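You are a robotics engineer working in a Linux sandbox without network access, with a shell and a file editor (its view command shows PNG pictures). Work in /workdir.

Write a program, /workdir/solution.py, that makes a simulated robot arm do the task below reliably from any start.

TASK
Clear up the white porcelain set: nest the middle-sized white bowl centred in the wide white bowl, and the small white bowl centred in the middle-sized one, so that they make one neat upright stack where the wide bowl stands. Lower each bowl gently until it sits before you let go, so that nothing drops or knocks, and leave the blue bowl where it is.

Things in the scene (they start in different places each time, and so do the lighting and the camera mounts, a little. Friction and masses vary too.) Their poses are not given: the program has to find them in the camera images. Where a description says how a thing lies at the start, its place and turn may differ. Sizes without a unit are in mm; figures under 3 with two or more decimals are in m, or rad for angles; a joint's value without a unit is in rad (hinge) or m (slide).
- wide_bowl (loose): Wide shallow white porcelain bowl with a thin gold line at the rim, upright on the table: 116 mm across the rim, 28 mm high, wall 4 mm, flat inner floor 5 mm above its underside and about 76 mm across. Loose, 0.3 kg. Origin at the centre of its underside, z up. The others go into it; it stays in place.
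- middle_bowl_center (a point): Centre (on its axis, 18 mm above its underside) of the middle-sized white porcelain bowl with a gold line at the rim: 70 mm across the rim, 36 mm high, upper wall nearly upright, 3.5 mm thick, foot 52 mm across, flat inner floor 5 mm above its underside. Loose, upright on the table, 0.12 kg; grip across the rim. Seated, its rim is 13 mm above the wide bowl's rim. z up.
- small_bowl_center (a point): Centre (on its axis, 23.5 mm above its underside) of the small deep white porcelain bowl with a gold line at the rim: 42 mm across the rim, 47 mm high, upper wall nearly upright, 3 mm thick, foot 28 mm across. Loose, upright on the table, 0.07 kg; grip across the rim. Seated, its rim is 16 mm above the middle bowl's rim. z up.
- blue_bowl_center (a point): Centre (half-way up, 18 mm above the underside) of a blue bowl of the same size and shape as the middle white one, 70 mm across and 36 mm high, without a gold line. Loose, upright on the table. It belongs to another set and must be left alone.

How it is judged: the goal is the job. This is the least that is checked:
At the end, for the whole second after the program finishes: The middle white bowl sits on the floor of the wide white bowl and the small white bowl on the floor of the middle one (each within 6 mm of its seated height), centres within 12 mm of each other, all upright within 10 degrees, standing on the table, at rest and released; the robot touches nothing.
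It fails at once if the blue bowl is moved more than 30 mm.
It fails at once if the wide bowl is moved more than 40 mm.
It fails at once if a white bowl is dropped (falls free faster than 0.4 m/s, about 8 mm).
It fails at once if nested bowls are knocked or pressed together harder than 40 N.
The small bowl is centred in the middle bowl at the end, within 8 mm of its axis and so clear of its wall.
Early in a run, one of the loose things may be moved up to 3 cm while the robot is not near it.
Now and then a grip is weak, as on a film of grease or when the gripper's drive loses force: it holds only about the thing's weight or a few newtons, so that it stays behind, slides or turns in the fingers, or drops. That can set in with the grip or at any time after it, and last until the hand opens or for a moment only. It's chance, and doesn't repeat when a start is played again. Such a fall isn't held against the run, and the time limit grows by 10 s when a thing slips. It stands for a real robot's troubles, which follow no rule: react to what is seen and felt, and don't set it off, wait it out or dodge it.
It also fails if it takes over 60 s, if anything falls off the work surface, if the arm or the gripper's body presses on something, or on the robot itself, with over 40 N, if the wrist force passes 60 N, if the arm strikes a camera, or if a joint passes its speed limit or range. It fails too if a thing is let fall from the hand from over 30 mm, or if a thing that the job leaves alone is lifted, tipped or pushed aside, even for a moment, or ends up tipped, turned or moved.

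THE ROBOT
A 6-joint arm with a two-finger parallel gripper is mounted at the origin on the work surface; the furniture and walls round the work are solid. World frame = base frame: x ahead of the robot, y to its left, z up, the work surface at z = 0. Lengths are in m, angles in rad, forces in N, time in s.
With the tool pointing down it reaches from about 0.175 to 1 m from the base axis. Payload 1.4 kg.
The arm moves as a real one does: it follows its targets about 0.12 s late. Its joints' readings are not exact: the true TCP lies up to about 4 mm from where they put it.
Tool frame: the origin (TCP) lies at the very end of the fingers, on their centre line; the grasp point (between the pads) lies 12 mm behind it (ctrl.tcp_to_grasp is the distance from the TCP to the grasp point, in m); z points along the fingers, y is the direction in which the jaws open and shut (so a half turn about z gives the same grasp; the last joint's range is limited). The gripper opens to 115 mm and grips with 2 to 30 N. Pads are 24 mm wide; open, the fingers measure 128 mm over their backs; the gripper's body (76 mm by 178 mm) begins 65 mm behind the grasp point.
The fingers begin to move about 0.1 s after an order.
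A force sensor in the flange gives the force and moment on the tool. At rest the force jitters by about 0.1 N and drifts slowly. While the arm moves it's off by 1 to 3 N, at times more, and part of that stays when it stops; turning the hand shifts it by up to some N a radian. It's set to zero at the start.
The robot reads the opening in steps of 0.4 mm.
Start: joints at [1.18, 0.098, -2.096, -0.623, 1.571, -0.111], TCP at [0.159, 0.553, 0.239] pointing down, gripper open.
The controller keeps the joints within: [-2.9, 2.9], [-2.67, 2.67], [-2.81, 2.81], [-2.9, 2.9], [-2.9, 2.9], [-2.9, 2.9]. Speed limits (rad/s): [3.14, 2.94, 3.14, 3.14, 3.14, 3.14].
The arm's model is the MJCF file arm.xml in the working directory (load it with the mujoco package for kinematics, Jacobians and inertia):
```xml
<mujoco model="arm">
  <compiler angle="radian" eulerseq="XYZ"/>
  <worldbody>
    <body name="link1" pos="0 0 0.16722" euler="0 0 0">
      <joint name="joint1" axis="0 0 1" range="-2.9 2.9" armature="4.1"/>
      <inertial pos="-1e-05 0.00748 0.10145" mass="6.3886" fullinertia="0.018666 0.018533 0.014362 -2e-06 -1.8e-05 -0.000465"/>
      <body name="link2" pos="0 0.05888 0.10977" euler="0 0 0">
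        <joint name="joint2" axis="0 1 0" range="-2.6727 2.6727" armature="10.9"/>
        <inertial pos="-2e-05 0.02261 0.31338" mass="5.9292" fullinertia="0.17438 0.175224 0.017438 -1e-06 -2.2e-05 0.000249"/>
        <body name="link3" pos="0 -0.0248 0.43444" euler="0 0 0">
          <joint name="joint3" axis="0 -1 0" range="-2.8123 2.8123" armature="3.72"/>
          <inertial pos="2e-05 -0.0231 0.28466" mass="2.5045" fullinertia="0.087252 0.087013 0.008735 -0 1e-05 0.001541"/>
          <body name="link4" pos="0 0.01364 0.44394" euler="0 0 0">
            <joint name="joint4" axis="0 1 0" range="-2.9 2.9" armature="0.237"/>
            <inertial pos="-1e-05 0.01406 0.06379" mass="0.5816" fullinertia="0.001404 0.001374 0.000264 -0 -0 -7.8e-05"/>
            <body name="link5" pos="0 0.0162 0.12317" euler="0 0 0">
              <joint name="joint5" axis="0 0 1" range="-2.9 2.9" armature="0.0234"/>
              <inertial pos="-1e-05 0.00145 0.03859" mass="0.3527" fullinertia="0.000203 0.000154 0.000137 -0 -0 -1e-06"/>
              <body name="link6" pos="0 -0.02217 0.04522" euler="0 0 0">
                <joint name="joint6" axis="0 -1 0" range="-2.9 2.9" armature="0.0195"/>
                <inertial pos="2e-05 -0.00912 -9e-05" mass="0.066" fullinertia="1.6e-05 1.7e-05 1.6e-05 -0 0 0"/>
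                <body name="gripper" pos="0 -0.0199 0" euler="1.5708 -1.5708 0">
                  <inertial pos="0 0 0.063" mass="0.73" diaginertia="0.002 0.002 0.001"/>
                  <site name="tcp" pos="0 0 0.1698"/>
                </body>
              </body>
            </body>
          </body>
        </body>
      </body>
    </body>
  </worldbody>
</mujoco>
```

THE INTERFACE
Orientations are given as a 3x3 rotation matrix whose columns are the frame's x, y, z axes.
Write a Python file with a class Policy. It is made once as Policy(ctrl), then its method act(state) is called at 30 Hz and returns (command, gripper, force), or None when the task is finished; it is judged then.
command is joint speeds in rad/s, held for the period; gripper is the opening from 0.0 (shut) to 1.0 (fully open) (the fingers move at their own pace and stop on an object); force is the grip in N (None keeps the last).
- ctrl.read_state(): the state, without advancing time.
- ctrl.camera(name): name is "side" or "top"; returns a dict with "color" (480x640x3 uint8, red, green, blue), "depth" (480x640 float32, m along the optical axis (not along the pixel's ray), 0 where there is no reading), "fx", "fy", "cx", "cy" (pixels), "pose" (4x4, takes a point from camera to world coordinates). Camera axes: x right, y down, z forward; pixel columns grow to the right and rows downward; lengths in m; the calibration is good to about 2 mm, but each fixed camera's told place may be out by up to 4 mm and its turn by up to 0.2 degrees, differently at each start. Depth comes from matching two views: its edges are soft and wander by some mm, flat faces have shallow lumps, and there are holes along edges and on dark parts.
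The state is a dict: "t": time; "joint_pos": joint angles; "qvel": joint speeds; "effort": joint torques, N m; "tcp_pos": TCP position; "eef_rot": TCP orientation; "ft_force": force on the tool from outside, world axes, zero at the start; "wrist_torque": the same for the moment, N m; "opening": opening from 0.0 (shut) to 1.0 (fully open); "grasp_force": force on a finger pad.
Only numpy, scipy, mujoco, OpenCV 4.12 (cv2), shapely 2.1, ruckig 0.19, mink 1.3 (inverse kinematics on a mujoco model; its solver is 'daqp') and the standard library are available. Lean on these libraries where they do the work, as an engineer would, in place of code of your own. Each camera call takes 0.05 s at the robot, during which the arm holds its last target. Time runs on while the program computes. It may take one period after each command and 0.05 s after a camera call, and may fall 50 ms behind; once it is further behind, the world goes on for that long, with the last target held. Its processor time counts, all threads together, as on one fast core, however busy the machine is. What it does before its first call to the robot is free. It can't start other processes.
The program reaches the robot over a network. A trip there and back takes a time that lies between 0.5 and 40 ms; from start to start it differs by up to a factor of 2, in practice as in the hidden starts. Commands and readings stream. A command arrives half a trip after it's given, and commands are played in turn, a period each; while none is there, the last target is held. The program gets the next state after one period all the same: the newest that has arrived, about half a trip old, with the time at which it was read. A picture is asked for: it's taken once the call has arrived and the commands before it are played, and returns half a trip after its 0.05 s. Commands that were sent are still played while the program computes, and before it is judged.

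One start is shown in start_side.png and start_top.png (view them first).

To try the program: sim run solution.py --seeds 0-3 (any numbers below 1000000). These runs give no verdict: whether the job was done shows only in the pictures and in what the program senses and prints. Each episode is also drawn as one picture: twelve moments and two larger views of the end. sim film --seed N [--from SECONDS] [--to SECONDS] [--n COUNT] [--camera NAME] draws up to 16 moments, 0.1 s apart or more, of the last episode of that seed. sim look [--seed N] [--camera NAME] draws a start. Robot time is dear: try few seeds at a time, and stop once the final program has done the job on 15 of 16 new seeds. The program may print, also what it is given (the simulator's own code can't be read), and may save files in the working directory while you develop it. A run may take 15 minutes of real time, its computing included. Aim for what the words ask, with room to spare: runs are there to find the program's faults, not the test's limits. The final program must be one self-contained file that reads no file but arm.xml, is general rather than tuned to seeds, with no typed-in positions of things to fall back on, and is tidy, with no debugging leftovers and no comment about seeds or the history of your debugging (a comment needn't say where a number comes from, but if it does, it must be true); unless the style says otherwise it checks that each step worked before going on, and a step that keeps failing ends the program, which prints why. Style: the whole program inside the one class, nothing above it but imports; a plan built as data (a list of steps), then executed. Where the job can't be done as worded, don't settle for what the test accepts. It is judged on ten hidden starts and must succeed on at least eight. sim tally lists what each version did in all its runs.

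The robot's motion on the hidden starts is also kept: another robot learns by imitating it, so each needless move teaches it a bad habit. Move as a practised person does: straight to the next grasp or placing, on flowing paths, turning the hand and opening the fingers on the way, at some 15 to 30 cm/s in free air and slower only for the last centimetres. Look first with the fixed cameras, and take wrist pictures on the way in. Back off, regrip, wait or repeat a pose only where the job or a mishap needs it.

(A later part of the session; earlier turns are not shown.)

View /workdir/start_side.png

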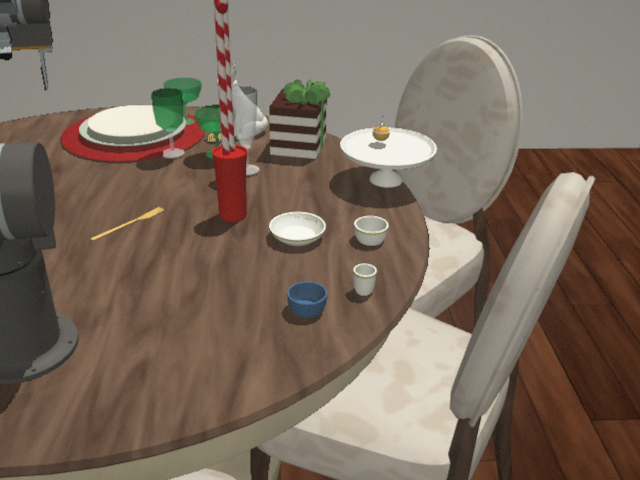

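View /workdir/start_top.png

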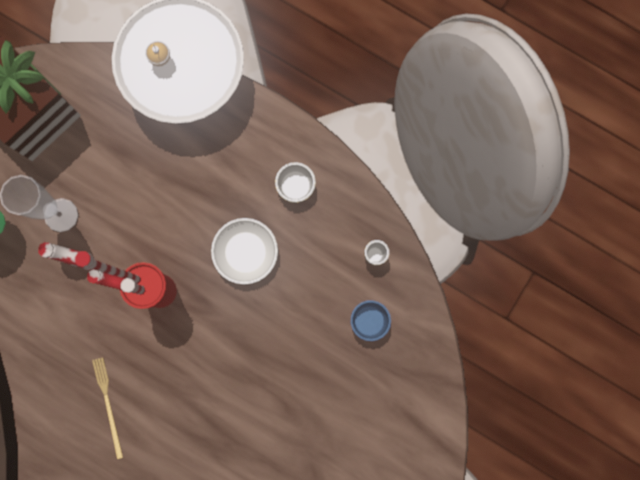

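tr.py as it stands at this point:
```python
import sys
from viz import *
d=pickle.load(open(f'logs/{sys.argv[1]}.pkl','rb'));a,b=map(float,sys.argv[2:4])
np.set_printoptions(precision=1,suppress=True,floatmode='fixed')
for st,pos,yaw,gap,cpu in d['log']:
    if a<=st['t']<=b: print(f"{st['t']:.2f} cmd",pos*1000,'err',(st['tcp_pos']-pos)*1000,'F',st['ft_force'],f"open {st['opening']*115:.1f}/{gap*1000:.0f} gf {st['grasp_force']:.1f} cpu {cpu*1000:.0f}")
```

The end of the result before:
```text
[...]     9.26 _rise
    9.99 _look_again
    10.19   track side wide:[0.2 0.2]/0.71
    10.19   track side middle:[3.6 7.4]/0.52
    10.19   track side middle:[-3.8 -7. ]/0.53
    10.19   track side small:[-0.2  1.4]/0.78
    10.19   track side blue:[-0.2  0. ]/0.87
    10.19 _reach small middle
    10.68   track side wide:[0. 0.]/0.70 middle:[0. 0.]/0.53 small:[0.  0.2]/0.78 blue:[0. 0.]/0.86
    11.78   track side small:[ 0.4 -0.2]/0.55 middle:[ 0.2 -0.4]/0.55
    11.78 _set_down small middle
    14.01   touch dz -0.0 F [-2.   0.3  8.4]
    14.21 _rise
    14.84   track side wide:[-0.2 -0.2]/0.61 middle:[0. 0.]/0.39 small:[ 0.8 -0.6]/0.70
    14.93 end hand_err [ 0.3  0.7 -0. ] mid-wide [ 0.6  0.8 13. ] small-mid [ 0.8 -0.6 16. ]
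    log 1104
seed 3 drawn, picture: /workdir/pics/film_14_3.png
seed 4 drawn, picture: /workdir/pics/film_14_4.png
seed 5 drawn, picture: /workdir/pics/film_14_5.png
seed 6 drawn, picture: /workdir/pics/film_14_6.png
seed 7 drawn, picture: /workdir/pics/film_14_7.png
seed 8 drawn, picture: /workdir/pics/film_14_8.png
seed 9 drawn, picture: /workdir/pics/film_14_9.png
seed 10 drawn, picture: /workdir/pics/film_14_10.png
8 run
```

```bash
cd /workdir; python tr.py 7560 4.2 5.2; echo; python tr.py 1104 8.75 9.5; echo; python tr.py 4896 9.7 13.3 | awk 'NR%3==0'
```

View /workdir/pics/film_14_7.png

```text
4.22 cmd [604.6 -99.9  24.0] err [ 0.2 -0.2  1.1] F [-2.6  4.6 -0.1] open 95.0/0 gf 0.0 cpu 1
4.25 cmd [604.6 -99.9  24.0] err [ 0.3 -0.2  1.1] F [-2.3  4.4  0.0] open 91.8/0 gf 0.0 cpu 1
4.28 cmd [604.6 -99.9  24.0] err [ 0.4 -0.2  1.2] F [-2.0  4.5 -0.0] open 87.5/0 gf 0.0 cpu 1
4.32 cmd [604.6 -99.9  24.0] err [ 0.4 -0.2  1.2] F [-2.3  4.5  0.1] open 82.5/0 gf 0.0 cpu 0
4.35 cmd [604.6 -99.9  24.0] err [ 0.5 -0.1  1.2] F [-2.8  4.6  0.3] open 77.5/0 gf 0.4 cpu 0
4.38 cmd [604.6 -99.9  24.0] err [ 0.5 -0.1  1.2] F [-2.4  4.5 -0.0] open 72.2/0 gf 0.1 cpu 0
4.42 cmd [604.6 -99.9  24.8] err [ 0.5 -0.1  0.4] F [-2.1  4.2  0.1] open 69.7/0 gf 10.0 cpu 61
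4.52 cmd [604.6 -99.9  25.8] err [ 0.5 -0.1 -0.6] F [-2.3  4.2 -0.3] open 69.7/0 gf 10.0 cpu 0
4.55 cmd [604.6 -99.8  28.0] err [ 0.5 -0.2 -2.8] F [-2.4  4.4 -0.2] open 69.7/0 gf 10.0 cpu 0
4.58 cmd [604.6 -99.6  31.1] err [ 0.4 -0.4 -5.9] F [-2.2  4.5 -0.0] open 69.7/0 gf 10.0 cpu 0
4.62 cmd [604.7 -99.2  35.1] err [ 0.2 -0.8 -9.8] F [-2.0  4.5 -0.1] open 70.1/0 gf 3.6 cpu 1
4.65 cmd [605.0 -98.4  39.9] err [ -0.3  -1.5 -14.3] F [-2.2  4.4 -0.5] open 70.1/0 gf 2.7 cpu 1
4.68 cmd [605.4 -97.0  45.5] err [ -1.0  -2.8 -18.9] F [-2.0  4.7 -0.8] open 69.7/0 gf 2.5 cpu 0
4.72 cmd [606.1 -94.6  51.6] err [ -1.9  -5.0 -23.0] F [-2.5  4.2 -1.5] open 68.3/0 gf 2.9 cpu 0
4.75 cmd [607.1 -91.1  57.5] err [ -3.0  -8.1 -25.8] F [-1.8  4.4 -2.2] open 68.6/0 gf 2.6 cpu 0
4.78 cmd [608.4 -86.7  62.4] err [ -4.1 -11.8 -26.4] F [-1.8  4.2 -2.4] open 68.6/0 gf 2.4 cpu 1
4.82 cmd [608.4 -86.7  62.4] err [ -3.7 -10.6 -21.1] F [-1.8  4.8 -1.1] open 61.5/72 gf 0.0 cpu 0
4.85 cmd [608.4 -86.7  62.4] err [ -2.9  -8.6 -15.1] F [-1.5  4.1  0.9] open 50.9/72 gf 0.0 cpu 0
4.88 cmd [608.4 -86.7  62.4] err [-1.8 -6.0 -8.8] F [-1.3  4.7  0.4] open 40.2/72 gf 0.0 cpu 0
4.92 cmd [608.4 -86.7  62.4] err [-0.3 -3.6 -3.0] F [-2.4  5.9  0.9] open 29.5/72 gf 0.0 cpu 1
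4.95 cmd [608.4 -86.7  62.4] err [ 1.2 -2.0  1.6] F [-2.6  5.7  0.7] open 28.1/72 gf 0.0 cpu 1
4.98 cmd [608.4 -86.7  62.4] err [ 2.3 -0.9  4.3] F [-2.8  4.5  1.0] open 31.3/72 gf 0.0 cpu 0
5.02 cmd [608.4 -86.7  62.4] err [ 2.6 -0.4  5.2] F [-2.2  4.3  0.7] open 35.6/72 gf 0.0 cpu 0
5.05 cmd [608.4 -86.7  62.4] err [ 2.3 -0.1  4.8] F [-2.6  4.4  0.2] open 40.5/72 gf 0.0 cpu 0
5.08 cmd [608.4 -86.7  62.8] err [1.8 0.0 3.3] F [-2.7  4.1 -0.0] open 45.5/72 gf 0.0 cpu 0
5.12 cmd [608.4 -86.7  64.1] err [1.3 0.1 0.8] F [-2.5  4.6 -0.2] open 50.9/72 gf 0.0 cpu 0
5.15 cmd [608.4 -86.7  66.4] err [ 0.9  0.2 -2.5] F [-1.8  3.6 -0.0] open 55.8/72 gf 0.0 cpu 1
5.18 cmd [608.4 -86.7  69.5] err [ 0.5  0.3 -6.5] F [-2.3  4.1 -0.3] open 61.2/72 gf 0.0 cpu 0

8.77 cmd [ 538.6 -153.4   35.0] err [ 0.4 -0.0  0.9] F [0.5 1.3 0.4] open 54.4/0 gf 0.0 cpu 0
8.80 cmd [ 538.6 -153.4   35.0] err [ 0.4 -0.1  0.9] F [0.5 1.1 0.3] open 49.4/0 gf 0.0 cpu 0
8.83 cmd [ 538.6 -153.4   35.0] err [ 0.4 -0.1  0.9] F [0.6 1.4 0.1] open 44.5/0 gf 0.2 cpu 2
8.87 cmd [ 538.6 -153.4   35.8] err [ 0.4 -0.1  0.1] F [0.6 2.1 0.4] open 41.3/0 gf 10.0 cpu 90
8.96 cmd [ 538.6 -153.4   36.8] err [ 0.4 -0.1 -0.9] F [0.6 1.5 0.4] open 41.3/0 gf 10.0 cpu 2
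8.99 cmd [ 538.5 -153.4   39.0] err [ 0.5 -0.2 -3.1] F [0.5 1.5 0.4] open 41.3/0 gf 10.0 cpu 0
9.03 cmd [ 538.5 -153.3   42.1] err [ 0.5 -0.3 -6.2] F [ 0.8  1.3 -0.3] open 41.3/0 gf 10.0 cpu 0
9.06 cmd [ 538.4 -153.1   46.1] err [  0.5  -0.5 -10.0] F [ 0.9  1.1 -0.4] open 40.5/0 gf 6.2 cpu 2
9.09 cmd [ 538.1 -152.7   51.0] err [  0.5  -0.7 -14.3] F [ 0.9  1.0 -0.5] open 40.5/0 gf 5.0 cpu 2
9.12 cmd [ 537.7 -152.1   56.7] err [  0.7  -1.3 -18.9] F [ 1.1  1.1 -1.3] open 40.5/0 gf 4.8 cpu 0
9.16 cmd [ 537.0 -150.9   63.2] err [  1.2  -2.4 -23.3] F [ 1.3  1.5 -0.9] open 40.5/0 gf 4.7 cpu 2
9.19 cmd [ 535.9 -149.1   70.2] err [  2.0  -4.1 -27.1] F [ 1.3  1.5 -2.0] open 40.5/0 gf 4.7 cpu 0
9.22 cmd [ 534.3 -146.5   76.9] err [  3.3  -6.5 -29.5] F [ 1.1  0.6 -2.1] open 40.5/0 gf 4.6 cpu 2
9.26 cmd [ 534.3 -146.5   76.9] err [  2.9  -6.2 -24.2] F [ 1.0 -0.1 -0.9] open 31.3/41 gf 0.0 cpu 0
9.29 cmd [ 534.3 -146.5   76.9] err [  2.4  -5.4 -18.0] F [ 1.5  0.5 -2.1] open 20.6/41 gf 0.0 cpu 1
9.32 cmd [ 534.3 -146.5   76.9] err [  2.0  -4.3 -11.2] F [ 0.7  0.1 -1.7] open 10.7/41 gf 0.0 cpu 0
9.36 cmd [ 534.3 -146.5   76.9] err [ 1.9 -3.3 -4.6] F [0.5 1.0 0.7] open 5.3/41 gf 0.0 cpu 0
9.39 cmd [ 534.3 -146.5   76.9] err [ 2.3 -2.6  0.7] F [0.0 0.6 1.2] open 5.7/41 gf 0.0 cpu 0
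9.43 cmd [ 534.3 -146.5   76.9] err [ 2.7 -2.3  4.2] F [0.4 0.5 1.4] open 8.9/41 gf 0.0 cpu 0
9.46 cmd [ 534.3 -146.5   76.9] err [ 2.8 -2.0  5.7] F [0.9 1.2 0.6] open 13.2/41 gf 0.0 cpu 0
9.49 cmd [ 534.3 -146.5   76.9] err [ 2.5 -1.7  5.5] F [1.0 0.4 0.2] open 17.8/41 gf 0.0 cpu 0

9.77 cmd [613.8  32.2  36.1] err [ 0.5  0.0 -0.1] F [-0.6 -2.5  0.7] open 41.3/0 gf 10.0 cpu 50
9.93 cmd [613.5  31.9  42.2] err [ 0.8  0.3 -6.1] F [-0.4 -2.6 -0.5] open 41.3/0 gf 10.0 cpu 0
10.03 cmd [610.4  29.4  56.2] err [  3.2   2.8 -18.2] F [-0.2 -1.7 -1.6] open 41.3/0 gf 10.0 cpu 1
10.12 cmd [600.5  21.1  72.8] err [ 11.4  10.5 -25.6] F [ 0.7 -1.4 -2.4] open 41.3/0 gf 10.0 cpu 0
10.22 cmd [585.9   9.0  83.9] err [ 20.7  17.5 -19.7] F [ 0.5 -0.2 -2.1] open 41.3/0 gf 10.0 cpu 0
10.32 cmd [569.8  -4.4  90.4] err [25.9 20.8 -9.7] F [-0.4 -2.1 -1.4] open 41.3/0 gf 10.0 cpu 0
10.43 cmd [553.1 -18.3  94.0] err [27.1 21.8 -3.3] F [ 0.3 -2.4  0.1] open 41.3/0 gf 10.0 cpu 0
10.53 cmd [536.2 -32.3  95.7] err [26.7 22.0 -0.6] F [-0.2 -3.9  0.2] open 41.3/0 gf 10.0 cpu 1
10.62 cmd [519.3 -46.3  96.0] err [26.6 22.0  1.1] F [-1.0 -2.9  0.8] open 41.3/0 gf 10.0 cpu 0
10.72 cmd [501.5 -59.2  96.0] err [27.4 20.8  1.9] F [-2.0 -1.6  0.2] open 41.3/0 gf 10.0 cpu 0
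10.82 cmd [481.9 -69.3  96.0] err [29.6 17.2  1.8] F [ 0.1 -2.1  0.2] open 41.3/0 gf 10.0 cpu 0
10.93 cmd [460.9 -72.5  96.0] err [32.1  8.8  1.5] F [ 1.4 -2.4 -1.6] open 41.3/0 gf 10.0 cpu 0
11.03 cmd [444.1 -64.6  96.0] err [28.5 -6.2  1.3] F [ 1.7 -2.5 -0.6] open 41.3/0 gf 10.0 cpu 0
11.12 cmd [432.6 -46.3  96.0] err [ 20.4 -22.4   1.1] F [-1.1 -2.8 -2.3] open 41.3/0 gf 10.0 cpu 0
11.22 cmd [426.8 -25.1  96.0] err [ 11.4 -31.0   1.2] F [-2.2 -3.7 -0.9] open 41.3/0 gf 10.0 cpu 0
11.32 cmd [424.0  -3.3  96.0] err [  5.5 -33.3   1.4] F [-0.9 -3.8 -0.9] open 41.3/0 gf 10.0 cpu 0
11.43 cmd [422.5  18.6  95.8] err [  3.2 -33.7   1.8] F [-0.5 -3.5 -1.2] open 41.3/0 gf 10.0 cpu 0
11.53 cmd [420.9  40.6  95.2] err [  3.1 -33.6   2.4] F [-1.5 -3.6 -1.1] open 41.3/0 gf 10.0 cpu 1
11.62 cmd [419.3  62.5  93.9] err [  3.4 -33.5   3.7] F [-0.7 -2.7  0.4] open 41.3/0 gf 10.0 cpu 1
11.72 cmd [417.8  84.3  91.5] err [  3.2 -33.2   5.5] F [-0.8 -3.6 -0.8] open 41.3/0 gf 10.0 cpu 0
11.82 cmd [416.3 104.6  86.8] err [  2.7 -31.6   8.3] F [-0.3 -3.9 -2.4] open 41.3/0 gf 10.0 cpu 0
11.93 cmd [415.5 115.9  79.2] err [  2.4 -21.6  12.8] F [ 0.7 -2.9 -0.3] open 41.3/0 gf 10.0 cpu 0
12.03 cmd [415.4 116.7  68.1] err [ 1.8 -6.3 18.2] F [-0.5 -1.5 -0.4] open 41.3/0 gf 10.0 cpu 0
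12.12 cmd [415.4 116.7  60.2] err [ 1.7  0.0 16.9] F [ 0.3 -1.9  0.2] open 41.3/0 gf 10.0 cpu 0
12.22 cmd [415.4 116.7  54.9] err [ 0.7  0.5 11.3] F [ 0.4 -2.3 -0.6] open 41.3/0 gf 10.0 cpu 0
12.32 cmd [415.4 116.7  51.4] err [0.1 0.4 7.0] F [-0.3 -2.4 -1.0] open 41.3/0 gf 10.0 cpu 0
12.43 cmd [415.4 116.7  49.0] err [-0.1  0.3  4.8] F [-0.4 -2.8 -1.0] open 41.3/0 gf 10.0 cpu 0
12.53 cmd [415.4 116.7  47.2] err [0.1 0.2 3.8] F [-0.4 -2.8 -0.8] open 41.3/0 gf 10.0 cpu 0
12.62 cmd [415.4 116.7  45.9] err [0.5 0.2 3.3] F [-0.0 -1.7 -0.5] open 41.3/0 gf 10.0 cpu 2
12.72 cmd [415.4 116.7  44.7] err [0.6 0.1 2.9] F [-0.1 -2.2 -0.2] open 41.3/0 gf 10.0 cpu 0
12.82 cmd [415.4 116.7  43.7] err [0.5 0.1 2.5] F [-0.2 -2.2 -0.4] open 41.3/0 gf 10.0 cpu 3
12.93 cmd [415.4 116.7  43.1] err [0.4 0.0 1.8] F [-1.2 -2.3  1.9] open 41.3/0 gf 10.0 cpu 0
13.03 cmd [415.4 116.7  45.1] err [ 1.4  0.2 -0.3] F [-2.9 -3.0  9.9] open 41.3/52 gf 10.0 cpu 0
13.12 cmd [415.4 116.7  45.1] err [ 0.8  0.1 -0.2] F [-0.7 -2.5  0.3] open 42.3/52 gf 0.0 cpu 0
13.22 cmd [415.4 116.7  46.9] err [ 0.9  0.1 -1.4] F [-0.5 -2.6  0.1] open 50.5/52 gf 0.0 cpu 0
```

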